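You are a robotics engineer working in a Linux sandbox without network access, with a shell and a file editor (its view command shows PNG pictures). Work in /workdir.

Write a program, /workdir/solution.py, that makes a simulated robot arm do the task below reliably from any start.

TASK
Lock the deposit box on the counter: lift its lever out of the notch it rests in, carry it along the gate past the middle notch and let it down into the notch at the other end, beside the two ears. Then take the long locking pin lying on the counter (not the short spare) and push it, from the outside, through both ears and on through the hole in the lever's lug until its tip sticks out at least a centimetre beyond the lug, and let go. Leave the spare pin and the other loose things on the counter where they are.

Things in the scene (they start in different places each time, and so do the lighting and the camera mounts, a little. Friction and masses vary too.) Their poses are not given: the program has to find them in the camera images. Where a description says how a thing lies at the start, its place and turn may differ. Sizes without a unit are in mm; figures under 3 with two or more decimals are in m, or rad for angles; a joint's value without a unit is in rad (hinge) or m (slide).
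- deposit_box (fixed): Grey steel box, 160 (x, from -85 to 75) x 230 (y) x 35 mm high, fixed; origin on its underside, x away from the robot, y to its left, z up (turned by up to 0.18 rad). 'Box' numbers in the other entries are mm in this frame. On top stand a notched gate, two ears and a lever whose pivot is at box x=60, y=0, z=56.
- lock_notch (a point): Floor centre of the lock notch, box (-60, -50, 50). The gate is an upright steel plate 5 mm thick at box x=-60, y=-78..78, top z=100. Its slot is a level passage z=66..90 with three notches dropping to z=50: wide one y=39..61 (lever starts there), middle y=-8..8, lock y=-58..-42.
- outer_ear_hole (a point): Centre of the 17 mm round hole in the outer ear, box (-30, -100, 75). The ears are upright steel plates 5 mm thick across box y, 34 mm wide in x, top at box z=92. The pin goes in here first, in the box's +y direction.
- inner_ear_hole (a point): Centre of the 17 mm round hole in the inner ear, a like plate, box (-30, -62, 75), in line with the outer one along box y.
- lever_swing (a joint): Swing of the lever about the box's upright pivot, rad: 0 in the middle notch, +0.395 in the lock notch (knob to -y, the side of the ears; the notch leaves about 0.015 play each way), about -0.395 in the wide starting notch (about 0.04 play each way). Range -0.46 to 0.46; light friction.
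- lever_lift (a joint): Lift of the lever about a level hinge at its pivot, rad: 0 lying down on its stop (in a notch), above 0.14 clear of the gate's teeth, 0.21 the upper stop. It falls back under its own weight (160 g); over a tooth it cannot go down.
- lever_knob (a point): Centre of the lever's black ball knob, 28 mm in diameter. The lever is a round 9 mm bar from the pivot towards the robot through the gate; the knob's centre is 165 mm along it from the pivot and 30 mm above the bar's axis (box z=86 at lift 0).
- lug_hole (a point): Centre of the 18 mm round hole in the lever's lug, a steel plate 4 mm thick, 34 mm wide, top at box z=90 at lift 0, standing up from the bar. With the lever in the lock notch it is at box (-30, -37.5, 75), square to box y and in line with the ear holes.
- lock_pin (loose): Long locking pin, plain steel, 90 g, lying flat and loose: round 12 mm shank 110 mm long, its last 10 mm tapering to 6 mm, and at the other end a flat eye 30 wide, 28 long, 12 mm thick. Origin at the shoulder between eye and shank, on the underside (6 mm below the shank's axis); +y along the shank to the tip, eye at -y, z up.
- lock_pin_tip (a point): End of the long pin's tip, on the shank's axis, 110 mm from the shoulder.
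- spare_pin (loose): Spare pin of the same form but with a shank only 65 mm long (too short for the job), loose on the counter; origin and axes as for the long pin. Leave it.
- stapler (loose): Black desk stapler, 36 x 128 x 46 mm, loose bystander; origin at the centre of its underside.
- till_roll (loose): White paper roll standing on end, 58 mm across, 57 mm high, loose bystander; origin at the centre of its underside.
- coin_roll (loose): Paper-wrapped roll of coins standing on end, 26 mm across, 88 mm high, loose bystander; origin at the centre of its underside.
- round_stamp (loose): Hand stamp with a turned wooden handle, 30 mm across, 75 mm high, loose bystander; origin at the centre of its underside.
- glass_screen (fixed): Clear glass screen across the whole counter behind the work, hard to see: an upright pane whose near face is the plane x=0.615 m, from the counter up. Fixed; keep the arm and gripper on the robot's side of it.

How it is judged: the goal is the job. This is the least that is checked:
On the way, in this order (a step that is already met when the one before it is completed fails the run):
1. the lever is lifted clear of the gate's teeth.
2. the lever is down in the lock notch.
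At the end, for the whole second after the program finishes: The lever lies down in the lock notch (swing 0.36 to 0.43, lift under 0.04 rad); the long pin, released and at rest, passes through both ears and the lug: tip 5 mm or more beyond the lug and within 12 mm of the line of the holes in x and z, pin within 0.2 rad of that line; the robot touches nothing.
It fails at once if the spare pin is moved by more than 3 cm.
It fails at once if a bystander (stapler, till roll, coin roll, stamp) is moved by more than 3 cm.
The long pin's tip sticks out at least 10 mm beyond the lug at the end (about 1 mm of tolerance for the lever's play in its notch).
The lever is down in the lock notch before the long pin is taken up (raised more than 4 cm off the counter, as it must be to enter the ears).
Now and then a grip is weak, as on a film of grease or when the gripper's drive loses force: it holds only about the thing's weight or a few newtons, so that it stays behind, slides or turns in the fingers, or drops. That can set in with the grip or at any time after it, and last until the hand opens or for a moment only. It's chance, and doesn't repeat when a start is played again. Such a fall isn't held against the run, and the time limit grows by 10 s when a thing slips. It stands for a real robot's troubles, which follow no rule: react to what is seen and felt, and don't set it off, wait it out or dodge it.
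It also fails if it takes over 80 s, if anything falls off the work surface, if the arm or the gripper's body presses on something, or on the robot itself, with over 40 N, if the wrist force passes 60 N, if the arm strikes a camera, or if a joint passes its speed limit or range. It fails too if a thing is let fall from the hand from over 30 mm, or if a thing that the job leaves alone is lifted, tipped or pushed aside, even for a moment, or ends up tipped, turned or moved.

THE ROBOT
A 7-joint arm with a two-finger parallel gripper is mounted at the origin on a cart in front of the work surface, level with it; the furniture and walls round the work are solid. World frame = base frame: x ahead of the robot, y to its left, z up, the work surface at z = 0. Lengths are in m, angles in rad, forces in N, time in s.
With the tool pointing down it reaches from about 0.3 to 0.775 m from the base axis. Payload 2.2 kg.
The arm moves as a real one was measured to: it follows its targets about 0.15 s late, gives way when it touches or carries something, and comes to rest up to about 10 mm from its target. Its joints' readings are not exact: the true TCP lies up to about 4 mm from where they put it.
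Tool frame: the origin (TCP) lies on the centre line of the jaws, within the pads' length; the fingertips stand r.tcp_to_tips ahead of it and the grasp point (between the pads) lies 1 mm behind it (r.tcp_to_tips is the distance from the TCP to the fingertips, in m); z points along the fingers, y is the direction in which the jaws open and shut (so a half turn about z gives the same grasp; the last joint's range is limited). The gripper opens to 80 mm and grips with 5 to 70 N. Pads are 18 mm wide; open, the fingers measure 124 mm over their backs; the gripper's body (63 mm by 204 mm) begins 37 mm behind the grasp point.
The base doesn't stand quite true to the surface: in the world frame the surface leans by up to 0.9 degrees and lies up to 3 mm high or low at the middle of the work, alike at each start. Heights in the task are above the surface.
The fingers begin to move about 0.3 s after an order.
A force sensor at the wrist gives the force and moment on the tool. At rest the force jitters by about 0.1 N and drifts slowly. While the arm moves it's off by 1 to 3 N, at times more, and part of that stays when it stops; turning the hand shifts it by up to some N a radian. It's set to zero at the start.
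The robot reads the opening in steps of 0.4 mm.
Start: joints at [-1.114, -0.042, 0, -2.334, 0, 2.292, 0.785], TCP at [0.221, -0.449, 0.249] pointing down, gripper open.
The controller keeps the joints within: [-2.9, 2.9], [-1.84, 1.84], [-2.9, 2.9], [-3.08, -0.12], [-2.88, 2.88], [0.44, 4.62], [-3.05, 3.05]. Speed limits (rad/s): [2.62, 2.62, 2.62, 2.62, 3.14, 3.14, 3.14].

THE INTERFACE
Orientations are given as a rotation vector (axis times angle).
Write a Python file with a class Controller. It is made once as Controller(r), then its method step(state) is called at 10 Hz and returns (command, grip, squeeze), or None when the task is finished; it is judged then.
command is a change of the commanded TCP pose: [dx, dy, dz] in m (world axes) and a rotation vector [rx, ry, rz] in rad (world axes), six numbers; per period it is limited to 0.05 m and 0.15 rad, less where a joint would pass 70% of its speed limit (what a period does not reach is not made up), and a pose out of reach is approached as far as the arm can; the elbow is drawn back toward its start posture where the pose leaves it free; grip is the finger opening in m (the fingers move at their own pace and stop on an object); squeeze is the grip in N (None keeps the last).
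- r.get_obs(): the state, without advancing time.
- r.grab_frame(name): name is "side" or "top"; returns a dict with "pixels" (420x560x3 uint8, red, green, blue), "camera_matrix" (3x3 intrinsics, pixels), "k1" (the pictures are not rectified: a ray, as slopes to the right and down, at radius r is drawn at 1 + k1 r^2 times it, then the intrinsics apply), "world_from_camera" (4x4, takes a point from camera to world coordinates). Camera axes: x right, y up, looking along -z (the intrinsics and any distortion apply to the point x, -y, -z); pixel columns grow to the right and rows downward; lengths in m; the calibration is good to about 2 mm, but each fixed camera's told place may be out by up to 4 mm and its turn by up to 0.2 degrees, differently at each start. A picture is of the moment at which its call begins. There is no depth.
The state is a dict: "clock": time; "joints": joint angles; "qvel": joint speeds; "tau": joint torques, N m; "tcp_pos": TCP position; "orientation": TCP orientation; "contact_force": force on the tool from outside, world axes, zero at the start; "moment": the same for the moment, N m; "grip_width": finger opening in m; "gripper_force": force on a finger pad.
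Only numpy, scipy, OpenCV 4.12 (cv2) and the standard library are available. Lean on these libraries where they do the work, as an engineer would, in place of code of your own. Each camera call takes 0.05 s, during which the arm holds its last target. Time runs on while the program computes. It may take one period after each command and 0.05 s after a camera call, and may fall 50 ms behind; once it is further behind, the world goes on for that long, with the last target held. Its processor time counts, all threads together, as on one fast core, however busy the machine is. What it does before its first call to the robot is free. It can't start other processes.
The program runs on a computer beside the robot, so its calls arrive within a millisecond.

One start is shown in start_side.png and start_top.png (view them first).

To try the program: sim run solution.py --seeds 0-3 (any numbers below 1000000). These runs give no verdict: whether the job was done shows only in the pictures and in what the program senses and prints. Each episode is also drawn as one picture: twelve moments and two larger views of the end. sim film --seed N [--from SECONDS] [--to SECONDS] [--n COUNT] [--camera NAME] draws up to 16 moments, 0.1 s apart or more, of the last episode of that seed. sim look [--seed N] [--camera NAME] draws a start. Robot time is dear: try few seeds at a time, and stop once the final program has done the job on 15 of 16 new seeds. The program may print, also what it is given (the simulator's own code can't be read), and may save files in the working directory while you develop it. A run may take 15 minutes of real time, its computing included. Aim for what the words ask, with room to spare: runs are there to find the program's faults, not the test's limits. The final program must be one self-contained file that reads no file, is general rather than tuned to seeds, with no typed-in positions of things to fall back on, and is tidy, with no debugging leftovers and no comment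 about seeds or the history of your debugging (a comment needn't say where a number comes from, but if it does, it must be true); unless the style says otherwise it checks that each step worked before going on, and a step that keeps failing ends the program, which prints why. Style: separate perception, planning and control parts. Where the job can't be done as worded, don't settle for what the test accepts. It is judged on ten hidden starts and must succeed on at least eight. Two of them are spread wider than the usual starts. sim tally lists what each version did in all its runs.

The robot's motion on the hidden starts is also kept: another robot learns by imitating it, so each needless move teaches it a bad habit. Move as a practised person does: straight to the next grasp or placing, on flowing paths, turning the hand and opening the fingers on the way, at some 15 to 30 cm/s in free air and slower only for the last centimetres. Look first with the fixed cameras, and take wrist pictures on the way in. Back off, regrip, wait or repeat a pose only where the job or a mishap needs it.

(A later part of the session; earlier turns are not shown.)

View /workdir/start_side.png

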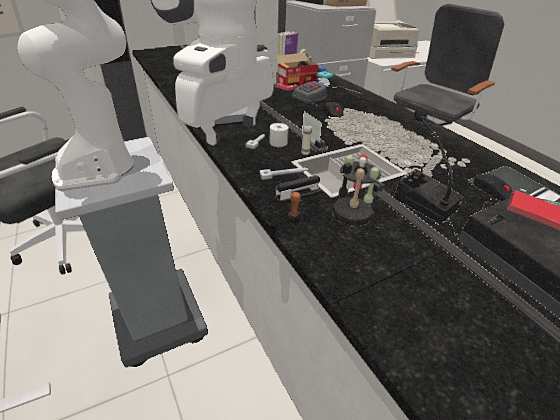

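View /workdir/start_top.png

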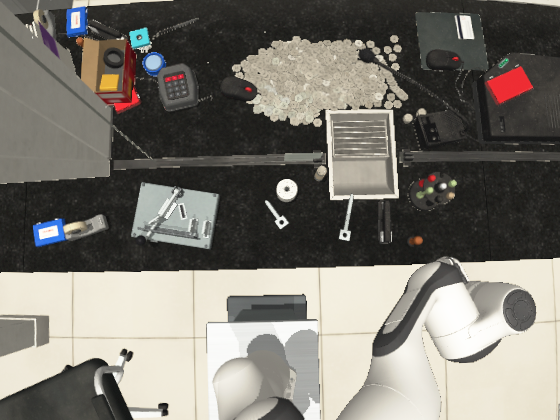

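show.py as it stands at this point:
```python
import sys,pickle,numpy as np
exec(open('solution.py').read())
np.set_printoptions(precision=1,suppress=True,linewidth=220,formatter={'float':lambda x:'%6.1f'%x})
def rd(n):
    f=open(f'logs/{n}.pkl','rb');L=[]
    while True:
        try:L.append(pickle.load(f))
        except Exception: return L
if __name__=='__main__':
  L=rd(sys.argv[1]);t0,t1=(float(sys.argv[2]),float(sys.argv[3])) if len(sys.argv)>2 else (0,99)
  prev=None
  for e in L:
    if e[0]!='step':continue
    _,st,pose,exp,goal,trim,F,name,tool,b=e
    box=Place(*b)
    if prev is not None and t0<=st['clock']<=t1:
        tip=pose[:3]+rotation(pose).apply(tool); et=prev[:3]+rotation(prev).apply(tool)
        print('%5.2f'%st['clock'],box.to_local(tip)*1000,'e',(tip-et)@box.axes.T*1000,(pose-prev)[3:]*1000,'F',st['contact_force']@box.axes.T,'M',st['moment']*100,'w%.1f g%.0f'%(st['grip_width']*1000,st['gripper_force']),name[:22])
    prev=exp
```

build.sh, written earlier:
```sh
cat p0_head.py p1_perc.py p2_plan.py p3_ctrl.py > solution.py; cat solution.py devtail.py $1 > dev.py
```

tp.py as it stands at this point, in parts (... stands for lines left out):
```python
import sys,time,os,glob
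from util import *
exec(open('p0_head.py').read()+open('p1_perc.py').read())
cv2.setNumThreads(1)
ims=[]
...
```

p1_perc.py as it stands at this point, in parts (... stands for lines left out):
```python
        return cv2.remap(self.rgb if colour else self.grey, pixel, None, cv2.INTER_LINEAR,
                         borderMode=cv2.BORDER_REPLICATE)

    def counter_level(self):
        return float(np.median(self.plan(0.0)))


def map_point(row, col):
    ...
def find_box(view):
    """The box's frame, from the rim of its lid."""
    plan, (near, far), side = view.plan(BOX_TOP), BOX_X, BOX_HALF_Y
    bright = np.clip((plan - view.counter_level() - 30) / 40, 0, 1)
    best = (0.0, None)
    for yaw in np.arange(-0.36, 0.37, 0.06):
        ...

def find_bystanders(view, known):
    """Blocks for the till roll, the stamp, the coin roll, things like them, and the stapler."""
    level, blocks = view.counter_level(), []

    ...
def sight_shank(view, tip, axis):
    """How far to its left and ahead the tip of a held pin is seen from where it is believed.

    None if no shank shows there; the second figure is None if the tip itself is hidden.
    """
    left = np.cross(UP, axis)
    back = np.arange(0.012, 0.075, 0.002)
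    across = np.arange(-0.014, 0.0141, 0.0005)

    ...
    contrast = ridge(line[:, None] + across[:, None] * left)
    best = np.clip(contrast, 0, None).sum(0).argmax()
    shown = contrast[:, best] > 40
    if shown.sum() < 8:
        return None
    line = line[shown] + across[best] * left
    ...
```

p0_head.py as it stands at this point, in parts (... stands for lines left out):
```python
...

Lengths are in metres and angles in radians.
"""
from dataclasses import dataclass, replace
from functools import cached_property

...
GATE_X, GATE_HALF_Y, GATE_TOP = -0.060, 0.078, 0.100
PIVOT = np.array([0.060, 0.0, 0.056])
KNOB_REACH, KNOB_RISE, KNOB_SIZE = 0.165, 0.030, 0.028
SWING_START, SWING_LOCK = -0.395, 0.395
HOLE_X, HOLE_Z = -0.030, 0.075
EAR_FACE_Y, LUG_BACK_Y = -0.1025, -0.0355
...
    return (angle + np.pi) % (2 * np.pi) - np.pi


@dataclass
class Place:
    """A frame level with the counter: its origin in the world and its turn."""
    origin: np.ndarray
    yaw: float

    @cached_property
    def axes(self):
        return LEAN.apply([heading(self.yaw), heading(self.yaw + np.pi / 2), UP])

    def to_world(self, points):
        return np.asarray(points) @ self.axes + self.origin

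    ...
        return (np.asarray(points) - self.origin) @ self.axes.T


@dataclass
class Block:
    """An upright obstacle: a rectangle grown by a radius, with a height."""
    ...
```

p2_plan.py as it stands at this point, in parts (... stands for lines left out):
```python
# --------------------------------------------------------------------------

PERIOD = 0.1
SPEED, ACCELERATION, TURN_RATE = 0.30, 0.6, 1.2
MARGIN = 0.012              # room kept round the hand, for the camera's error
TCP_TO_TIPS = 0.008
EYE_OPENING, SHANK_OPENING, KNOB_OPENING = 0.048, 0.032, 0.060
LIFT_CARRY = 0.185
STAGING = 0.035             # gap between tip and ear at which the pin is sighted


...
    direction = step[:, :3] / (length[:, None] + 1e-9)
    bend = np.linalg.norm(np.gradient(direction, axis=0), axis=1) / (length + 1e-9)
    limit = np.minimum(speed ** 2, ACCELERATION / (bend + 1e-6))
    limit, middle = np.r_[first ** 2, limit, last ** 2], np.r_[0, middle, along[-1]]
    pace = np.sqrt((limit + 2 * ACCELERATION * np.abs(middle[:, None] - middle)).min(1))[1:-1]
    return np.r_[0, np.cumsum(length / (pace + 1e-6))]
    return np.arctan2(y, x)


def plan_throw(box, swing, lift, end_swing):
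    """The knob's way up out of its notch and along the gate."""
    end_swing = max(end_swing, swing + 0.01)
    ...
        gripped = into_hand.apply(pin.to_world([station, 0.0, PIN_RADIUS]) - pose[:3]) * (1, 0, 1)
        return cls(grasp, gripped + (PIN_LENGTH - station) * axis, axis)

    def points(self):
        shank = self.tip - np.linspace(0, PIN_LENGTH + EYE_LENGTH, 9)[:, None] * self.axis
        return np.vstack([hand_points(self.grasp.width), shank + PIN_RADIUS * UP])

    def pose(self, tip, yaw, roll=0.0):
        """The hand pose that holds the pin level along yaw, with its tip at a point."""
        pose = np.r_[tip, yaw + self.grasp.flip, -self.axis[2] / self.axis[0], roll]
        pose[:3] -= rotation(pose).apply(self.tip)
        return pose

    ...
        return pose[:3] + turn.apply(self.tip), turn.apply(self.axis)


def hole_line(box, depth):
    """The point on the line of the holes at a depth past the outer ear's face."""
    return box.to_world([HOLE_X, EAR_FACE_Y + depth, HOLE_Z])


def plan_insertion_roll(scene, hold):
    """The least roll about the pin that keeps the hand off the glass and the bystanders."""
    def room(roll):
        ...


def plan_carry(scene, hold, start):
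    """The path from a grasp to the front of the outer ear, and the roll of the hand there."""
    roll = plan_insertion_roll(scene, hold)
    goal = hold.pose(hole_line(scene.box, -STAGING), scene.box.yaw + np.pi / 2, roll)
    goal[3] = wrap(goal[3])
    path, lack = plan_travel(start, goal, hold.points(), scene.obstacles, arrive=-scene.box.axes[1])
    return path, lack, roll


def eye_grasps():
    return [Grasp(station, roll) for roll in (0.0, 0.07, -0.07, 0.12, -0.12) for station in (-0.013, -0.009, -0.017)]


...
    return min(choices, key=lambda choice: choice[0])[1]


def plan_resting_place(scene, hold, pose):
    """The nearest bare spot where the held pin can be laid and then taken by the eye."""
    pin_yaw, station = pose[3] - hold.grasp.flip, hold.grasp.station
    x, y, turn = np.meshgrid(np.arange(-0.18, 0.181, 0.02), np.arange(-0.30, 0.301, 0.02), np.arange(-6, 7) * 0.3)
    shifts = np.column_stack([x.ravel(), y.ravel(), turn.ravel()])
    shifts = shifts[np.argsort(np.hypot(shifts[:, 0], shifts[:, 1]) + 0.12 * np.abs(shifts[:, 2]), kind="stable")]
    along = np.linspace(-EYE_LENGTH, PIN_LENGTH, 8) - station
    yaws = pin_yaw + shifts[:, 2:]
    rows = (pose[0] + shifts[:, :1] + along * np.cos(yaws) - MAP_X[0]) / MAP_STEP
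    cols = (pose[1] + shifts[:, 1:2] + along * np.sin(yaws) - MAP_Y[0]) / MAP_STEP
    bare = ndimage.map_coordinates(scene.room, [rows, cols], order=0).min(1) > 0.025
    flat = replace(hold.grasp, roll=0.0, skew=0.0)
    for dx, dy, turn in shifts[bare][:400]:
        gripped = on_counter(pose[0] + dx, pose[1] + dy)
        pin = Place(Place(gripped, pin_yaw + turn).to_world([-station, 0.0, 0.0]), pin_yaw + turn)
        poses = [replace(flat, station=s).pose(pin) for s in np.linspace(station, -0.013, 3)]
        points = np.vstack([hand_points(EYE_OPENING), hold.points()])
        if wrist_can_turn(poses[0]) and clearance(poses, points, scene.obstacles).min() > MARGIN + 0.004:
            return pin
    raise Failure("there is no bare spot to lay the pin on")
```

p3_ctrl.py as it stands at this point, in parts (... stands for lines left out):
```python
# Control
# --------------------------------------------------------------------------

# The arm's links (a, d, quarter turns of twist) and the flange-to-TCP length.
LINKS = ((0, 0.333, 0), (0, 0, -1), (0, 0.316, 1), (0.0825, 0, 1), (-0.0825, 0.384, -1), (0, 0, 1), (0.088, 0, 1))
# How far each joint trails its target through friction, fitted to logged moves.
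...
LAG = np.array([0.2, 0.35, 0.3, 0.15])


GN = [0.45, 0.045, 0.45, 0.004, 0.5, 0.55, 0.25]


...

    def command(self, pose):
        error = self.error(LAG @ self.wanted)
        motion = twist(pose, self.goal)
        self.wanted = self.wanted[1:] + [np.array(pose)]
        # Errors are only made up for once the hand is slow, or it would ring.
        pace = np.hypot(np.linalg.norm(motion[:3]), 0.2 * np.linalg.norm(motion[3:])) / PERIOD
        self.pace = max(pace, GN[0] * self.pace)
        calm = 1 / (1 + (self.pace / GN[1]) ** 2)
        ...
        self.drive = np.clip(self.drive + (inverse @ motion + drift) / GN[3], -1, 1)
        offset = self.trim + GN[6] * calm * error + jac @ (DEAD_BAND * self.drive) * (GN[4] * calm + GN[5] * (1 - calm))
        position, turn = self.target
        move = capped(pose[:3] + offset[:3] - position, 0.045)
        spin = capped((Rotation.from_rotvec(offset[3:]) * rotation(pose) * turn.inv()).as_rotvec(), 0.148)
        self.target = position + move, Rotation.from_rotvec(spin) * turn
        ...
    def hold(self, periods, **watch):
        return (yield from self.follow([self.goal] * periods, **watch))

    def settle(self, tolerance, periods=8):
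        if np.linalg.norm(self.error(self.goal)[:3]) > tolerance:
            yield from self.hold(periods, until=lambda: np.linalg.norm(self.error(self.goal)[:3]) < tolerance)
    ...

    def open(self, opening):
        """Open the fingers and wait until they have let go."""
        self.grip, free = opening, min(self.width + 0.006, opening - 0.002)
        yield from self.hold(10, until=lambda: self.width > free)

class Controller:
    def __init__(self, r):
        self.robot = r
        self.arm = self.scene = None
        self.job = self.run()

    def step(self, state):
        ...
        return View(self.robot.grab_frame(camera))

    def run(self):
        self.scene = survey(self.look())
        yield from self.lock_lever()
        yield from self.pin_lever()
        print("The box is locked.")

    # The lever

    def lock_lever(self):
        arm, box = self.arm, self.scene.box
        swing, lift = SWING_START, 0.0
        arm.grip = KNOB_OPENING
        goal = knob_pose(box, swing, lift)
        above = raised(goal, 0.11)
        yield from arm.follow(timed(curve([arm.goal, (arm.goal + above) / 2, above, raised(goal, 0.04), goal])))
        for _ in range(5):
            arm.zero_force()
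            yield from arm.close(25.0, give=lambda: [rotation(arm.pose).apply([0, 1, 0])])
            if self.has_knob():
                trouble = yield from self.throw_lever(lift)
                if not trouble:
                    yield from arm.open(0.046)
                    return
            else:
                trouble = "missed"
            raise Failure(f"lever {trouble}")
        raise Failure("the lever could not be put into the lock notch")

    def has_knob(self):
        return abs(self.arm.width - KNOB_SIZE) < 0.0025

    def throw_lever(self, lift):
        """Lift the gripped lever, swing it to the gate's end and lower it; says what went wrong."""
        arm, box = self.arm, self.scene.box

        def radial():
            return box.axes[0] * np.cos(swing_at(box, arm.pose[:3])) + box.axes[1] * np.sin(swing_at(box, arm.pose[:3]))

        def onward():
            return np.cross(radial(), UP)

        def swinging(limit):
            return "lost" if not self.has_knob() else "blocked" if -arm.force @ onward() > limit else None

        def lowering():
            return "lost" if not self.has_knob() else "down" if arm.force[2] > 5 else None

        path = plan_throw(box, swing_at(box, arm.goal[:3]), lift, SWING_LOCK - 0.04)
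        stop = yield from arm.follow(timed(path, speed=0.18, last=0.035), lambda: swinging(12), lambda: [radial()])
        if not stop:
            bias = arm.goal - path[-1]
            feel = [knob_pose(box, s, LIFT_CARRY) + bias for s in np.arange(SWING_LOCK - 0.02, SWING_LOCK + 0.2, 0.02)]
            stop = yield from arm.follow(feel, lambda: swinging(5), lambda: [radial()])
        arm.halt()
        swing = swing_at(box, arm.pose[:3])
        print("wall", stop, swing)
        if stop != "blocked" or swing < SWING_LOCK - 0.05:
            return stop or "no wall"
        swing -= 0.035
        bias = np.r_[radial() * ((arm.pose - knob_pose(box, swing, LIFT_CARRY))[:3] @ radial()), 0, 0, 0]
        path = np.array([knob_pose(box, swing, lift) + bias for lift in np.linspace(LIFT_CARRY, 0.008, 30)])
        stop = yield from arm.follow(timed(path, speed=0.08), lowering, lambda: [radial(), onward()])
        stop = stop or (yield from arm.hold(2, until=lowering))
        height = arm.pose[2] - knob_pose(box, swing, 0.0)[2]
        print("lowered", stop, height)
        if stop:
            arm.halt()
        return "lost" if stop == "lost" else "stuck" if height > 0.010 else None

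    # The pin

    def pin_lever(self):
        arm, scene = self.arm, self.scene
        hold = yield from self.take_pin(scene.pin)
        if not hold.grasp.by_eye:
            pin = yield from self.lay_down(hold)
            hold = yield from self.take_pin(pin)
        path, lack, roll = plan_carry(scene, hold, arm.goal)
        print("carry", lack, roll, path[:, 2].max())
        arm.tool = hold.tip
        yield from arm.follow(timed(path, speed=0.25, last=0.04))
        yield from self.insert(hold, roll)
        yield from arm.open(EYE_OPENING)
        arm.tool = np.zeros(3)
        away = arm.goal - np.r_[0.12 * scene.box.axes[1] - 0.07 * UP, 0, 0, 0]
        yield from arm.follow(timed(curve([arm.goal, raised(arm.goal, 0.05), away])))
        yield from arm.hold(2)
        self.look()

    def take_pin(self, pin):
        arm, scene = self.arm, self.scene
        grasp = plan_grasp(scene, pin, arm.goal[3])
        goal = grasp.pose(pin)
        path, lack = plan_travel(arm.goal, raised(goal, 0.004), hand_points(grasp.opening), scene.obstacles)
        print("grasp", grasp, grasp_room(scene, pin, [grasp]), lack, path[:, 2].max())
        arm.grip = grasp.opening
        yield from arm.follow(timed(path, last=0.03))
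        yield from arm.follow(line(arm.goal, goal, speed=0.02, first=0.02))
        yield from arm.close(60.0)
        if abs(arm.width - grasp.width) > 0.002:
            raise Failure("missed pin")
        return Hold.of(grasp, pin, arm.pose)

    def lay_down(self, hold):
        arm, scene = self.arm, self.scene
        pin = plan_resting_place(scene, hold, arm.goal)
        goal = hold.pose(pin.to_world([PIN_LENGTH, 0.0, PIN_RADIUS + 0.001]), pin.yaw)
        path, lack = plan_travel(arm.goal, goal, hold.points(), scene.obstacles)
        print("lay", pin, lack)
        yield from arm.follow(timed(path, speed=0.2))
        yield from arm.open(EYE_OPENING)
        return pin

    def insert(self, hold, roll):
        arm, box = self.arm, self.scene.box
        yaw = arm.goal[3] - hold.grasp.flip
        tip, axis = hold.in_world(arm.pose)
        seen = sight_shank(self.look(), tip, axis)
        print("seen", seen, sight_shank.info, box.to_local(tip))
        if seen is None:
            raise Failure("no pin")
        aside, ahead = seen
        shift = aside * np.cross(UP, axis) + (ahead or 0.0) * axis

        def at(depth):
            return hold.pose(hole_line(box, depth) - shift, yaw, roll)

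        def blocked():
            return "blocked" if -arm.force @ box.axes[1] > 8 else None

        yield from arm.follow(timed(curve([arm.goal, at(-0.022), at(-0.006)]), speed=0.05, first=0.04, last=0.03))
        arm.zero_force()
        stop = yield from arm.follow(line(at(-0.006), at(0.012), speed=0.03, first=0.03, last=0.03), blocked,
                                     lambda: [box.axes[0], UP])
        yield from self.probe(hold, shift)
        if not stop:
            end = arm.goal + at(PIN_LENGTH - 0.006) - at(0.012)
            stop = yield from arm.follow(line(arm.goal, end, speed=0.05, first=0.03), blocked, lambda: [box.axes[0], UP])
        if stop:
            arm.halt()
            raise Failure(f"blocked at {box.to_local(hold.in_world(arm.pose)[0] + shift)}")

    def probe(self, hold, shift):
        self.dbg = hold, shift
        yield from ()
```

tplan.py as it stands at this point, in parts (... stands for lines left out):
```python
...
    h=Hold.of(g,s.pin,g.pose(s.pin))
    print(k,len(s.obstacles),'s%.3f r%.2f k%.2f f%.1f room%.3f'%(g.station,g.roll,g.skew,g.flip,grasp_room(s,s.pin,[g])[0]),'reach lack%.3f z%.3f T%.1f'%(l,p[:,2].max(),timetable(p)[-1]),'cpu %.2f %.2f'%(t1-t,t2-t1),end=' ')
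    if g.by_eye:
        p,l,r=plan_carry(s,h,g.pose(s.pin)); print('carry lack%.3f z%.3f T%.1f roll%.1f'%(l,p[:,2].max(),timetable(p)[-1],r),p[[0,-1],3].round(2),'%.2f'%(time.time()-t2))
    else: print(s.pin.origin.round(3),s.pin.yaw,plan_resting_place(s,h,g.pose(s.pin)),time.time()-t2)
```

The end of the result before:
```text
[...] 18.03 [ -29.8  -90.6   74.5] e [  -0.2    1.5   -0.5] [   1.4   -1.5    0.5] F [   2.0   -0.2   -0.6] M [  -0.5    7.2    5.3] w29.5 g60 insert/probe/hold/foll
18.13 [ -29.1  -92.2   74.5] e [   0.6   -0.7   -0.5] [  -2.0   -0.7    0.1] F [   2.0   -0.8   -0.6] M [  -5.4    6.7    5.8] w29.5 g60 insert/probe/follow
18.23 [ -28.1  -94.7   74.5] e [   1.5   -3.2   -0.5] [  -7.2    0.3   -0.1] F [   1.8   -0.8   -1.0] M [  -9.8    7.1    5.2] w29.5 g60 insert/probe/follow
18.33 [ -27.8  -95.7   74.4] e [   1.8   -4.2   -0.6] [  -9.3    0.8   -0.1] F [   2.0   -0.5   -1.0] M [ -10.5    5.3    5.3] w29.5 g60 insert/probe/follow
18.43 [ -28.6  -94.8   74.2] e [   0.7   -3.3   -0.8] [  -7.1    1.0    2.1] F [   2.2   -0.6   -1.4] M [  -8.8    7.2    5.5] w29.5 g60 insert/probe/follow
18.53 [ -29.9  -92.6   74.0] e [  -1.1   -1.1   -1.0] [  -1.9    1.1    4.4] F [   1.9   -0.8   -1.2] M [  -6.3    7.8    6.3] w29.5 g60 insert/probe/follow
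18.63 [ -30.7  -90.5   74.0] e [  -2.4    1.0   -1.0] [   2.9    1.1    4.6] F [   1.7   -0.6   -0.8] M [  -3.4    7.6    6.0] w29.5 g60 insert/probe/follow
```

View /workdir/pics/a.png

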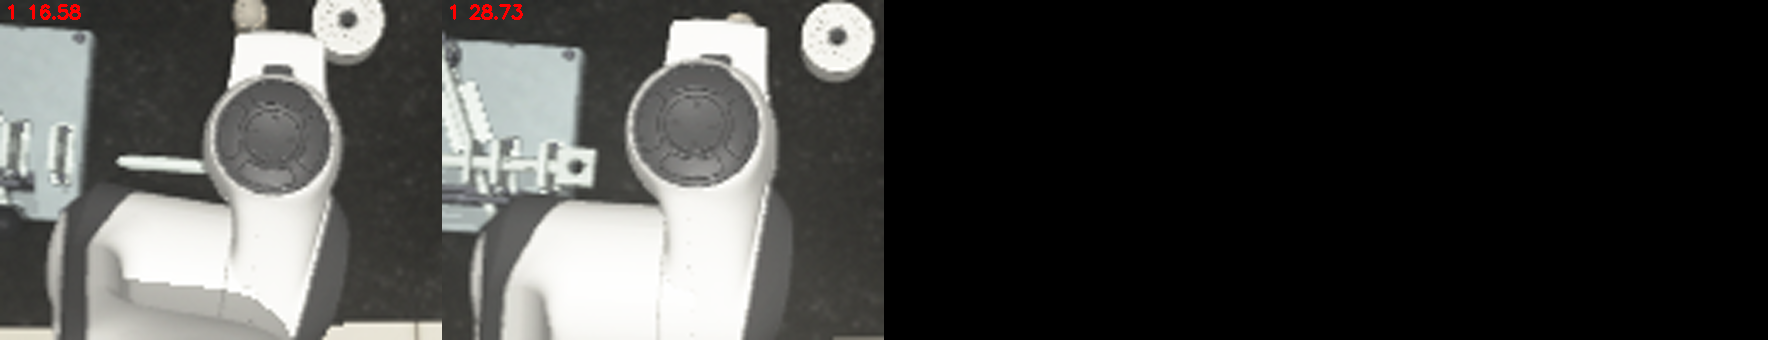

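```bash
cd /workdir; python3 - <<'E'
s=open('p1_perc.py').read()
s=s.replace('''    def counter_level(self):
        return float(np.median(self.plan(0.0)))
''','''    @cached_property
    def counter_level(self):
        """Brightness of the bare counter."""
        return float(np.percentile(self.sample(on_counter(MAP_X[25:160:5, None], MAP_Y[None, 50:450:10])), 30))
''').replace("counter_level()","counter_level")
s=s.replace("back = np.arange(0.012, 0.075, 0.002)","back = np.arange(0.010, 0.075, 0.002)").replace("shown.sum() < 8","shown.sum() < 6")
s+='''
def shank_missing(view, tip, axis):
    """Whether only bare counter shows where the front of a held pin should be."""
    sight = tip - view.pose[:3, 3]
    across = np.cross(sight, axis)
    across /= np.linalg.norm(across)
    points = tip - np.linspace(0.012, 0.024, 5)[:, None, None] * axis + np.linspace(-0.009, 0.009, 7)[:, None] * across
    return np.mean(view.sample(points).max(1) < view.counter_level + 30) > 0.7


def find_loose_pin(view, scene):
    """The long pin, wherever it has come to lie on the counter or the lid; else None."""
    for base in (0.0, BOX_TOP):
        for pin, _ in find_pins(view, base):
            on_box = scene.obstacles[0].distance(pin.to_world([-EYE_LENGTH / 2, 0.0, -base])) < 0
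            is_spare = scene.spare and np.linalg.norm((pin.origin - scene.spare.origin)[:2]) < 0.025
            if on_box == (base > 0) and not is_spare:
                return pin
    return None


@dataclass
class Seat:
    """How a pin hangs in the ears: its tip's depth past the outer face, its tilt and its yaw."""
    depth: float
    tilt: float
    yaw: float

    @property
    def axis(self):
        return LEAN.apply(np.cos(self.tilt) * heading(self.yaw) + np.sin(self.tilt) * UP)

    def tip(self, box):
        return hole_line(box, 0.0) + self.depth * self.axis


def find_seated_pin(view, box):
    """The seat that best explains a bright eye outside the outer ear; else None."""
    ring = [(-0.014 + 0.011 * np.cos(a), 0.011 * np.sin(a)) for a in np.arange(8) * np.pi / 4]
    beside = [(-0.033, -0.009), (-0.033, 0.0), (-0.033, 0.009), (-0.024, -0.020), (-0.024, 0.020)]
    along, aside = np.array(ring + beside).T[..., None]
    best = (30.0, None)
    for depth in np.arange(0.006, PIN_LENGTH + 0.004, 0.002):
        # The play in the holes lets the eye hang lower the fewer plates the pin has passed.
        tilt = 0.5 if depth < 0.040 else 0.13 if depth < 0.066 else 0.06 if depth < 0.085 else 0.0
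        for turn in np.arange(-8, 9) * (0.04 if depth < 0.040 else 0.01):
            seat = Seat(depth, tilt, box.yaw + np.pi / 2 + turn)
            left = heading(seat.yaw + np.pi / 2)
            level = view.sample(seat.tip(box) + (along - PIN_LENGTH) * seat.axis + aside * left + 0.004 * UP)
            best = max(best, (level[:8].min() - level[8:].max(), seat), key=lambda item: item[0])
    return best[1]

'''
open('p1_perc.py','w').write(s)

s=open('p0_head.py').read()
s+='''
def hole_line(box, depth):
    """The point on the line of the holes at a depth past the outer ear's face."""
    return box.to_world([HOLE_X, EAR_FACE_Y + depth, HOLE_Z])

'''
s=s.replace("SWING_START, SWING_LOCK = -0.395, 0.395","SWING_START, SWING_LOCK, SWING_STOP = -0.395, 0.395, 0.46")
open('p0_head.py','w').write(s)

s=open('p2_plan.py').read()
a=s.index("def hole_line"); b=s.index("def plan_insertion_roll"); s=s[:a]+s[b:]
s=s.replace("0.30, 0.6, 1.2","0.30, 0.55, 1.2")
s=s.replace('''    limit, middle = np.r_[first''','''    limit = np.minimum(limit, (max(last, 0.03) + 3.0 * (along[-1] - middle)) ** 2)
    limit, middle = np.r_[first''')
a=s.index("def plan_throw"); b=s.index("@dataclass\nclass Grasp")
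s=s[:a]+'''def lift_at(box, position):
    return (box.to_local(position)[2] + 0.001 - PIVOT[2] - KNOB_RISE) / (KNOB_REACH - 0.005)


def lever_path(box, corners):
    """The hand's way with the knob through a chain of (swing, lift)."""
    return np.array([knob_pose(box, *angles) for angles in curve(corners, 80)])


def plan_throw(box, swing, lift, end_swing):
    """The knob's way up out of its notch and along the gate."""
    return lever_path(box, [(swing, lift), (swing, max(lift, LIFT_CARRY - 0.06)), (swing, LIFT_CARRY),
                            (swing + 0.13 * (end_swing - swing), LIFT_CARRY), (end_swing, LIFT_CARRY)])


def plan_knob_search(swing):
    """Where a lever that slipped at this swing may rest, as (swing, lift), likeliest first."""
    notch = min((SWING_START, 0.0, SWING_LOCK), key=lambda centre: abs(centre - swing))
    places = [(notch, 0.0), (swing, LIFT_TOOTH)]
    return places if abs(notch - swing) < (0.07 if notch == SWING_START else 0.04) else places[::-1]


'''+s[b:]
s=s.replace("LIFT_CARRY = 0.185","LIFT_CARRY, LIFT_TOOTH = 0.188, 0.115")
s=s.replace('''    def points(self):
        shank = self.tip - np.linspace(0, PIN_LENGTH + EYE_LENGTH, 9)[:, None] * self.axis
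        return np.vstack([hand_points(self.grasp.width), shank + PIN_RADIUS * UP])

    def pose(self, tip, yaw, roll=0.0):
        """The hand pose that holds the pin level along yaw, with its tip at a point."""
        pose = np.r_[tip, yaw + self.grasp.flip, -self.axis[2] / self.axis[0], roll]
''','''    def drooped(self, angle):
        """The hold after the tip has sunk by turning between the pads."""
        turn = Rotation.from_rotvec([0.0, -angle * np.sign(self.axis[0]), 0.0])
        return replace(self, tip=turn.apply(self.tip), axis=turn.apply(self.axis))

    def points(self, droop=0.0):
        """Points on the hand and the underside of the pin, which may hang by up to droop."""
        back = np.linspace(0, PIN_LENGTH + EYE_LENGTH, 9)[:, None]
        holds = [self.drooped(angle) for angle in np.linspace(0, droop, 1 + int(np.ceil(droop / 0.2)))]
        return np.vstack([hand_points(self.grasp.width)] + [h.tip - back * h.axis + PIN_RADIUS * UP for h in holds])

    def pose(self, tip, yaw, roll=0.0, tilt=0.0):
        """The hand pose that points the pin along yaw, tilted upward, with its tip at a point."""
        pitch = -np.arctan(self.axis[2] / self.axis[0]) - tilt * np.sign(self.axis[0])
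        pose = np.r_[tip, yaw + self.grasp.flip, pitch, roll]
''')
s=s.replace('''    path, lack = plan_travel(start, goal, hold.points(), scene.obstacles, arrive=-scene.box.axes[1])
    return path, lack, roll
''','''    return plan_travel(start, goal, hold.points(), scene.obstacles, arrive=-scene.box.axes[1])
''').replace('''"""The path from a grasp to the front of the outer ear, and the roll of the hand there."""''','''"""The path from a grasp to the front of the outer ear, and its lack of room."""''')
a=s.index("def plan_resting_place")
s=s[:a]+'''def plan_resting_place(scene, hold, pose):
    """A bare spot near the hand, rather towards the ears, where the pin can be taken by the eye."""
    pin_yaw, station = pose[3] - hold.grasp.flip, hold.grasp.station
    grid = np.meshgrid(np.arange(-0.18, 0.181, 0.015), np.arange(-0.30, 0.301, 0.015), np.arange(-9, 10) * 0.25)
    dx, dy, turn = (axis.ravel() for axis in grid)
    x, y, yaw = pose[0] + dx, pose[1] + dy, pin_yaw + turn
    along = np.linspace(-EYE_LENGTH, PIN_LENGTH, 8)[:, None] - station
    cells = [(x + along * np.cos(yaw) - MAP_X[0]) / MAP_STEP, (y + along * np.sin(yaw) - MAP_Y[0]) / MAP_STEP]
    usable = ndimage.map_coordinates(scene.room, cells, order=0).min(0) > 0.022
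    usable &= wrist_can_turn((x, y, 0.0, yaw + hold.grasp.flip))
    staging = hole_line(scene.box, -STAGING - PIN_LENGTH)
    onward = np.hypot(x - staging[0], y - staging[1])
    onward += 0.12 * np.abs(wrap(scene.box.yaw + np.pi / 2 + hold.grasp.flip) - yaw - hold.grasp.flip)
    order = np.flatnonzero(usable)
    order = order[np.argsort((np.hypot(dx, dy) + 0.12 * np.abs(turn) + 0.5 * onward)[order])]
    points = np.vstack([hand_points(EYE_OPENING), hold.points()[-9:]])
    for batch in np.array_split(order, len(order) // 150 + 1):
        room = np.inf
        for slide in np.linspace(0.0, EYE_STATION - station, 3):
            tcp = on_counter(x[batch] + slide * np.cos(yaw[batch]), y[batch] + slide * np.sin(yaw[batch]), 0.011)
            poses = np.column_stack([tcp, yaw[batch] + hold.grasp.flip, np.zeros((len(batch), 2))])
            room = np.minimum(room, clearance(poses, points if slide == 0 else points[:-9], scene.obstacles))
        for best in batch[room > MARGIN + 0.002][:1]:
            return Place(Place(on_counter(x[best], y[best]), yaw[best]).to_world([-station, 0.0, 0.0]), yaw[best])
    raise Failure("there is no bare spot to lay the pin on")


def plan_lay_down(scene, hold, start, hanging):
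    """Where to lay the held pin, and the path there.

    A pin that hangs from the fingers is stood on its tip and lowered about it.
    """
    reach, forward = np.linalg.norm(hold.tip), heading(start[3] - hold.grasp.flip)
    angle = np.arcsin(np.clip((start[2] - counter_height(*start[:2]) - 0.011) / reach, 0, 0.97)) if hanging else 0.0
    pin = plan_resting_place(scene, hold, start - np.r_[forward * reach * (1 - np.cos(angle)), 0, 0, 0])
    goal = hold.pose(pin.to_world([PIN_LENGTH, 0.0, PIN_RADIUS + 0.0005]), pin.yaw)
    if not hanging:
        return pin, plan_travel(start, goal, hold.points(droop=0.2 * hold.grasp.by_eye), scene.obstacles)[0]

    def arc(top):
        return np.array([goal + np.r_[reach * ((1 - np.cos(a)) * pin.axes[0] + np.sin(a) * UP), 0, 0, 0]
                         for a in np.linspace(top, 0, 6)])

    path = curve(arc(angle) + np.linspace(1, 0, 6)[:, None] ** 2 * (start - arc(angle)[0]))
    if clearance(path[::6], hold.points(droop=angle), scene.obstacles).min() > 0.003:
        return pin, path
    down, top = arc(1.35), reach + 0.11
    over = [raised(pose, max(top - pose[2], 0.0)) for pose in (start, down[0])]
    return pin, curve([start, (start + over[0]) / 2, *over, *down])


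def plan_viewpoint(pose, side):
    """A pose from which the arm hides little of the counter round the present one."""
    y = np.clip(pose[1] + side * 0.30, -0.42, 0.32)
    facing = np.arctan2(y, 0.29)
    return np.array([0.29, y, 0.21, np.clip(pose[3], facing - 1.8, facing + 3.2), 0.0, 0.0])

'''
s=s.replace("for station in (-0.013, -0.009, -0.017)]","for station in (EYE_STATION, -0.009, -0.017)]").replace("STAGING = 0.035","EYE_STATION = -0.013        # where along the pin its eye is best gripped\nSTAGING = 0.035")
open('p2_plan.py','w').write(s)

s=open('p3_ctrl.py').read()
s=s.replace("        motion = twist(pose, self.goal)\n","        motion = twist(pose, self.goal)\n        # The arm is heavy: it needs a lead to speed up and to slow down.\n        lead = capped(GN[7] * (pose - self.wanted[-1] - self.wanted[-2] + self.wanted[-3])[:3] / (2 * PERIOD ** 2), 0.008)\n")
s=s.replace("capped(pose[:3] + offset[:3] - position","capped(pose[:3] + offset[:3] + lead - position").replace("0.55, 0.25]","0.55, 0.25, 0.012]")
a=s.index("    def settle"); b=s.index("    def close"); s=s[:a]+s[b:]
s=s.replace("min(self.width + 0.006, opening - 0.002)","min(self.width + 0.003, opening - 0.002)")
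a=s.index("    # The lever\n")
s=s[:a]+'''    # The lever

    def lock_lever(self):
        arm, box = self.arm, self.scene.box
        arm.grip = KNOB_OPENING
        goal = knob_pose(box, SWING_START, 0.0)
        above = raised(goal, 0.11)
        yield from arm.follow(timed(curve([arm.goal, (arm.goal + above) / 2, above, raised(goal, 0.04), goal])))
        places, from_stop = [], False
        for _ in range(7):
            arm.zero_force()
            yield from arm.close(20.0, give=lambda: [self.along_gate()])
            if self.has_knob():
                trouble = yield from self.throw_lever(from_stop)
                if not trouble:
                    return
                from_stop |= trouble == "did not go down into the lock notch"
                places = [knob_pose(box, *place) for place in plan_knob_search(swing_at(box, arm.pose[:3]))]
            else:
                trouble = "was not between the fingers"
                # Jaws that only catch the side of the ball are pushed away from it.
                shift = np.r_[-0.008 * np.sign(arm.force @ self.to_pivot()) * self.to_pivot(), 0, 0, 0]
                places = places or [goal + shift, goal - shift]
            print(f"The lever {trouble}; taking it again.")
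            yield from arm.open(0.074)
            yield from arm.follow(line(arm.goal, places.pop(0), speed=0.08))
            goal = arm.goal
        raise Failure(f"the lever {trouble}")

    def has_knob(self):
        return abs(self.arm.width - KNOB_SIZE) < 0.0025

    def to_pivot(self):
        box = self.scene.box
        return heading(box.yaw + swing_at(box, self.arm.pose[:3]))

    def along_gate(self):
        return np.cross(self.to_pivot(), UP)

    def throw_lever(self, from_stop):
        """Lift the gripped lever, swing it over the lock notch, lower it and let go.

        With from_stop the notch is found from the lever's end stop and not by sight.
        Gives what went wrong, if anything did.
        """
        arm, box = self.arm, self.scene.box

        def move(path, speed, push_limit, give):
            def trouble():
                if not self.has_knob():
                    return "slipped"
                return "stuck" if max(-arm.force @ self.along_gate(), abs(arm.force[2])) > push_limit else None
            # The ball lies wherever the pads took it, so the path starts from where the hand is.
            offset = np.r_[self.to_pivot() * ((arm.goal - path[0])[:3] @ self.to_pivot()), 0, 0, 0]
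            stop = yield from arm.follow(timed(path + offset, speed=speed), trouble, give)
            if stop:
                arm.halt()
            return stop

        def lower(swing):
            path = lever_path(box, [(swing_at(box, arm.goal[:3]), lift_at(box, arm.goal[:3])),
                                    (swing, min(LIFT_CARRY - 0.02, lift_at(box, arm.goal[:3]))), (swing, 0.006)])
            return (yield from move(path, 0.06, 12, lambda: [self.to_pivot(), self.along_gate()]))

        swing = SWING_LOCK
        path = plan_throw(box, swing_at(box, arm.goal[:3]), lift_at(box, arm.goal[:3]), swing)
        stop = yield from move(path, 0.18, 14, lambda: [self.to_pivot()])
        if from_stop and not stop:
            path = lever_path(box, [(s, LIFT_CARRY) for s in np.linspace(swing, SWING_STOP + 0.12, 3)])
            if (yield from move(path, 0.03, 6, lambda: [self.to_pivot()])) == "stuck":
                swing = swing_at(box, arm.pose[:3]) - (SWING_STOP - SWING_LOCK)
        if stop == "stuck":
            yield from lower(swing_at(box, arm.pose[:3]))
        stop = stop or ((yield from lower(swing)) == "slipped" and "slipped")
        if stop:
            return stop
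        yield from arm.open(0.046)
        print("lever", swing_at(box, arm.pose[:3]), lift_at(box, arm.pose[:3]))
        return "did not go down into the lock notch" if lift_at(box, arm.pose[:3]) > 0.055 else None

    # The pin

    def pin_lever(self):
        """Work on the pin from whatever state it is in: lying (a Place), in the ears (a Seat) or unknown."""
        pin = self.scene.pin
        for _ in range(8):
            if pin is None:
                pin = yield from self.find_pin()
            elif isinstance(pin, Place):
                pin = yield from self.bring_pin(pin)
            elif pin.depth < DEEP_ENOUGH:
                pin = yield from self.push_further(pin)
            if isinstance(pin, Seat) and pin.depth >= DEEP_ENOUGH:
                return
        raise Failure("the pin could not be put through the lug")

    def has_pin(self, hold):
        return abs(self.arm.width - hold.grasp.width) < 0.002

    def travel(self, goal, opening):
        """Move the empty hand, shaping it on the way."""
        arm = self.arm
        arm.grip, arm.tool = opening, np.zeros(3)
        offset = rotation(goal).inv().apply(arm.goal[:3] - goal[:3])
        slide = np.linspace(arm.goal, goal, 40)
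        # Fingers that already straddle the pin just slide along it.
        if np.abs(offset[1:]).max() < 0.006 and np.abs(arm.goal - goal)[3:].max() < 0.15:
            yield from arm.hold(4, until=lambda: arm.width > opening - 0.010)
            yield from arm.follow(timed(slide, speed=0.15))
        else:
            yield from arm.follow(timed(plan_travel(arm.goal, goal, hand_points(opening), self.scene.obstacles)[0]))

    def find_pin(self):
        arm, scene = self.arm, self.scene
        yield from arm.open(EYE_OPENING)
        first = -1 if arm.goal[1] > -0.08 else 1
        for goal in [plan_viewpoint(arm.goal, side) for side in (first, -first)]:
            yield from self.travel(goal, EYE_OPENING)
            view = self.look()
            pin = find_seated_pin(view, scene.box) or find_loose_pin(view, scene)
            print("found", pin)
            if pin:
                return pin
        raise Failure("the long pin is not to be seen any more")

    def bring_pin(self, pin):
        """Take the lying pin to the ears, or first to where it can be taken by the eye."""
        arm, scene = self.arm, self.scene
        grasp = plan_grasp(scene, pin, arm.goal[3])
        print("grasp", grasp, grasp_room(scene, pin, [grasp]))
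        yield from self.travel(grasp.pose(pin), grasp.opening)
        yield from arm.close(PIN_SQUEEZE)
        hold = Hold.of(grasp, pin, arm.pose)
        if not self.has_pin(hold):
            print("The fingers missed the pin.")
            return None
        propped = min(block.distance(pin.to_world([PIN_LENGTH - 0.010, 0.0, 0.0])) for block in scene.obstacles) < 0
        if propped or not grasp.by_eye:
            return (yield from self.lay_down(hold, hanging=False))
        arm.tool = hold.tip
        path, lack = plan_carry(scene, hold, arm.goal)
        print("carry", lack, path[-1, 5], path[:, 2].max())
        trouble = yield from arm.follow(timed(path, speed=0.25, last=0.05), self.watch_pin(hold))
        trouble = trouble or (yield from self.insert(hold))
        return (yield from self.recover(hold, trouble) if trouble else self.release())

    def watch_pin(self, hold):
        """A check to run each period of a carry: by the fingers always, by a camera now and then."""
        arm, periods = self.arm, itertools.count(1)

        def trouble():
            if not self.has_pin(hold):
                return "slipped"
            tip, axis = hold.in_world(arm.pose)
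            if next(periods) % 4 or tip[2] < 0.025:
                return None
            # The hand hides a pin that points away from the side camera.
            sight = (tip - self.side_camera)[:2]
            camera = "top" if axis[:2] @ sight > 0.75 * np.linalg.norm(sight) else "side"
            return "turned in the fingers" if shank_missing(self.look(camera), tip, axis) else None
        return trouble

    def insert(self, hold):
        """Line the pin up by sight and push it home. Gives what went wrong, if anything did."""
        arm, box = self.arm, self.scene.box
        yaw, roll = arm.goal[3] - hold.grasp.flip, arm.goal[5]
        view, (tip, axis) = self.look(), hold.in_world(arm.pose)
        aside, ahead = sight_shank(view, tip, axis)
        print("seen", aside, ahead, getattr(sight_shank, "info", 0), box.to_local(tip))
        if shank_missing(view, tip, axis) or (ahead or 0.0) < -0.016:
            return "turned in the fingers"
        if aside is not None:
            self.camera_error = aside * np.cross(UP, axis)
        shift = self.camera_error + (ahead or 0.0) * axis
        # After a miss, try as if the tip had sunk a little and, if it was not seen, to either side.
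        tries = [(0.0, 0.0), (0.05, 0.0), (0.10, 0.0), (-0.045, 0.0)]
        if aside is None:
            tries[1:1] = [(0.0, 0.006), (0.0, -0.006)]
        arm.zero_force()
        for droop, across in tries:
            guess = hold.drooped(droop)
            arm.tool = guess.tip

            def at(depth):
                return guess.pose(hole_line(box, depth) - shift + across * box.axes[0], yaw, roll)

            def depth():
                return box.to_local(guess.in_world(arm.pose)[0] + shift)[1] - EAR_FACE_Y

            front = max(arm.goal[:3] @ axis - at(0.0)[:3] @ axis + 0.004, -0.022)
            trouble = yield from self.push(hold, curve([arm.goal, at(front), at(-0.003), at(0.012)]), 0.04, 0.04)
            if not trouble:
                end = arm.goal + at(PUSHED_HOME) - at(0.012)
                trouble = yield from self.push(hold, np.linspace(arm.goal, end, 40), 0.055, 0.0)
            if not trouble or (trouble == "is blocked" and depth() > DEEP_ENOUGH):
                return None
            print("stopped", trouble, depth())
            at_face = trouble == "is blocked" and -0.008 < depth() < 0.010
            if self.arm.width > 0.008:
                yield from arm.follow(line(arm.goal, at(-0.014 if at_face else -STAGING), speed=0.08))
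            if not at_face:
                return trouble
        return trouble

    def push(self, hold, path, speed, last):
        """Move the pin along the holes, giving way to them sideways."""
        arm, box = self.arm, self.scene.box

        def trouble():
            return "slipped" if not self.has_pin(hold) else "is blocked" if -arm.force @ box.axes[1] > 9 else None
        first = min(np.linalg.norm((arm.wanted[-1] - arm.wanted[-2])[:3]) / PERIOD, speed)
        stop = yield from arm.follow(timed(path, speed=speed, first=first, last=last), trouble, lambda: [box.axes[0], UP])
        if stop:
            arm.halt()
        return stop

    def release(self):
        """Let go, draw back out of the camera's way and look at the pin."""
        arm, scene = self.arm, self.scene
        yield from arm.open(EYE_OPENING)
        arm.tool = np.zeros(3)
        away = arm.goal + np.r_[0.07 * UP - 0.13 * scene.box.axes[1], 0, 0, 0]
        away[4] = 0.0
        yield from arm.follow(timed(curve([arm.goal, raised(arm.goal, 0.06), away]), last=0.06))
        yield from arm.hold(1)
        view = self.look()
        pin = find_seated_pin(view, scene.box) or find_loose_pin(view, scene)
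        print("end", pin)
        return pin

    def push_further(self, seat):
        """Take a pin that hangs in the ears by its eye, level it and push it home."""
        arm, box = self.arm, self.scene.box
        print("The pin is not deep enough; pushing it further.")
        flip = min((0.0, -np.pi), key=lambda turn: abs(seat.yaw + turn - arm.goal[3]))
        axis = np.array([np.cos(flip), 0.0, 0.0])
        hold = Hold(Grasp(EYE_STATION, flip=flip), (PIN_LENGTH - EYE_STATION) * axis + 0.003 * UP, axis)
        roll = plan_insertion_roll(self.scene, hold)

        def at(seat):
            return hold.pose(seat.tip(box) - self.camera_error, seat.yaw, roll, seat.tilt)

        yield from self.travel(at(seat), EYE_OPENING)
        yield from arm.close(PIN_SQUEEZE)
        if not self.has_pin(hold):
            return None
        arm.tool = hold.tip
        arm.zero_force()
        level = Seat(seat.depth, 0.0, box.yaw + np.pi / 2)
        turning = [at(Seat(*values)) for values in np.linspace(astuple(seat), astuple(level), 5)]
        trouble = yield from self.push(hold, curve([*turning, at(replace(level, depth=PUSHED_HOME))]), 0.05, 0.0)
        if trouble and arm.width > 0.008:
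            yield from arm.follow(line(arm.goal, at(replace(level, depth=-STAGING)), speed=0.08))
        return (yield from self.recover(hold, trouble) if trouble else self.release())

    def recover(self, hold, trouble):
        """After a mishap, lay the pin down if it is still in the hand, so as to take it afresh."""
        arm = self.arm
        print(f"The pin {trouble}.")
        arm.tool = np.zeros(3)
        if trouble == "slipped":
            yield from arm.hold(3, until=lambda: arm.width < 0.008)
        if arm.width < 0.008:
            return None
        arm.squeeze = 10.0      # light enough for the counter to turn the pin level
        return (yield from self.lay_down(hold, hanging=trouble != "is blocked"))

    def lay_down(self, hold, hanging):
        """Gives where the pin lies afterwards, or None if that is not sure."""
        arm = self.arm
        pin, path = plan_lay_down(self.scene, hold, arm.goal, hanging)
        print("lay", pin, path[:, 2].max())
        yield from arm.follow(timed(path, speed=0.15 if hanging else 0.22), until=lambda: arm.width < 0.008)
        sure = self.has_pin(hold)
        yield from arm.open(EYE_OPENING)
        return pin if sure else None
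'''
s=s.replace('''        self.arm = self.scene = None
''','''        self.arm = self.scene = self.side_camera = None
        self.camera_error = np.zeros(3)     # where the top camera sees the hand, less where the joints put it
''').replace('''        self.scene = survey(self.look())
''','''        view = self.look()
        self.side_camera = self.look("side").pose[:3, 3]
        self.scene = survey(view)
''').replace("# The arm's links","PIN_SQUEEZE = 60.0\nPUSHED_HOME = PIN_LENGTH - 0.006                        # the eye just short of the ear\nDEEP_ENOUGH = LUG_BACK_Y - EAR_FACE_Y + 0.020           # the tip well beyond the lug\n\n# The arm's links")
open('p3_ctrl.py','w').write(s)
s=open('p0_head.py').read().replace("from dataclasses import dataclass, replace","import itertools\nfrom dataclasses import astuple, dataclass, replace");open('p0_head.py','w').write(s)
s=open('p1_perc.py').read().replace('''    if shown.sum() < 6:
        return None
''','''    if shown.sum() < 6:
        return None, None
''').replace("None if no shank shows there; the second figure is None if the tip itself is hidden.","Either figure is None if the picture does not show it.");open('p1_perc.py','w').write(s)
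E
sed -i 's/p,l,r=plan_carry(s,h,g.pose(s.pin));/p,l=plan_carry(s,h,g.pose(s.pin)); r=p[-1,5];/' tplan.py
sh build.sh; OMP_NUM_THREADS=1 python3 tplan.py; cat > t4.py <<'E'
from show import *
import time
L=rd(1);F=[e for e in L if e[0]=='frame'];s=survey(View(F[0][4]))
for f in F: t=time.time();print(find_seated_pin(View(f[4]),s.box),find_loose_pin(View(f[4]),s),time.time()-t)
E
python3 t4.py
```

```text
0 19 s0.071 r0.12 k0.00 f-3.1 room0.004 reach lack0.000 z0.145 T2.6 cpu 0.02 0.03 [ 0.532 -0.129  0.004] 2.41105647358682 Place(origin=array([ 0.33237562, -0.19719686,  0.00201382]), yaw=np.float64(1.4110564735868198)) 0.07324576377868652
1 19 s0.071 r-0.00 k0.00 f3.1 room0.012 reach lack0.000 z0.143 T2.5 cpu 0.02 0.02 [ 0.499 -0.11   0.004] -2.647345484510908 Place(origin=array([ 0.47708301, -0.15958582,  0.00338125]), yaw=np.float64(-3.147345484510908)) 0.03045368194580078
2 20 s-0.013 r-0.07 k0.00 f0.0 room0.018 reach lack0.000 z0.143 T2.9 cpu 0.06 0.03 carry lack0.000 z0.143 T2.7 roll0.0 [-0.16  1.42] 0.02
3 20 s-0.013 r0.00 k0.00 f0.0 room0.028 reach lack0.000 z0.175 T2.3 cpu 0.08 0.03 carry lack0.000 z0.084 T2.5 roll0.0 [-0.11  1.6 ] 0.02
4 20 s-0.013 r-0.07 k0.00 f0.0 room0.015 reach lack0.000 z0.143 T2.7 cpu 0.05 0.03 carry lack0.000 z0.084 T2.0 roll0.0 [0.72 1.49] 0.02
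5 20 s0.036 r-0.12 k0.00 f3.1 room0.012 reach lack0.000 z0.146 T2.3 cpu 0.02 0.04 [0.534 0.053 0.006] -2.232254879675513 Place(origin=array([0.51459131, 0.03845155, 0.00514783]), yaw=np.float64(-2.732254879675513)) 0.03066396713256836
6 18 s-0.013 r-0.07 k0.00 f0.0 room0.016 reach lack0.000 z0.143 T2.7 cpu 0.03 0.02 carry lack0.000 z0.084 T2.3 roll0.0 [0.13 1.53] 0.01
7 20 s-0.013 r0.00 k0.00 f0.0 room0.022 reach lack0.000 z0.143 T2.8 cpu 0.05 0.03 carry lack0.000 z0.143 T2.5 roll0.0 [0.21 1.47] 0.03
8 21 s0.071 r-0.00 k-0.30 f3.1 room0.013 reach lack0.000 z0.144 T2.7 cpu 0.02 0.02 [ 0.472 -0.056  0.004] -1.27074264971092 Place(origin=array([ 0.40266171, -0.00789018,  0.00396081]), yaw=np.float64(-1.57074264971092)) 0.052544355392456055
9 19 s-0.013 r-0.07 k0.00 f0.0 room0.017 reach lack0.000 z0.143 T2.9 cpu 0.06 0.03 carry lack0.000 z0.113 T2.9 roll0.0 [-0.34  1.67] 0.02
10 18 s-0.013 r0.00 k0.00 f0.0 room0.027 reach lack0.000 z0.176 T2.5 cpu 0.05 0.02 carry lack0.000 z0.084 T3.0 roll0.0 [-0.91  1.44] 0.02
11 20 s-0.009 r-0.00 k0.00 f3.1 room0.012 reach lack0.000 z0.145 T2.4 cpu 0.03 0.03 carry lack0.000 z0.083 T3.0 roll0.0 [ 0.75 -1.74] 0.02
12 18 s0.057 r-0.12 k0.00 f0.0 room0.013 reach lack0.000 z0.144 T2.8 cpu 0.02 0.03 [ 0.419 -0.268  0.002] 0.274903328450354 Place(origin=array([ 0.38895721, -0.19283697,  0.00247088]), yaw=np.float64(0.274903328450354)) 0.02761363983154297
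13 19 s-0.013 r0.00 k0.00 f0.0 room0.063 reach lack0.000 z0.143 T2.7 cpu 0.08 0.03 carry lack0.000 z0.084 T2.0 roll0.0 [0.77 1.48] 0.02
14 20 s-0.013 r-0.07 k0.00 f0.0 room0.019 reach lack0.000 z0.143 T2.9 cpu 0.06 0.03 carry lack0.000 z0.143 T2.9 roll0.0 [-0.03  1.7 ] 0.02
15 20 s-0.013 r0.00 k0.00 f0.0 room0.058 reach lack0.000 z0.143 T3.1 cpu 0.05 0.02 carry lack0.000 z0.084 T1.8 roll0.0 [1.42 1.41] 0.02
None Place(origin=array([   0.4,   -0.2,    0.0]), yaw=np.float64(0.7690618847169826)) 0.20974111557006836
None None 0.26931166648864746
Seat(depth=np.float64(0.10200000000000001), tilt=0.0, yaw=np.float64(1.5212427224721112)) Place(origin=array([   0.5,    0.1,    0.0]), yaw=np.float64(1.4946274141680604)) 0.1999509334564209
```

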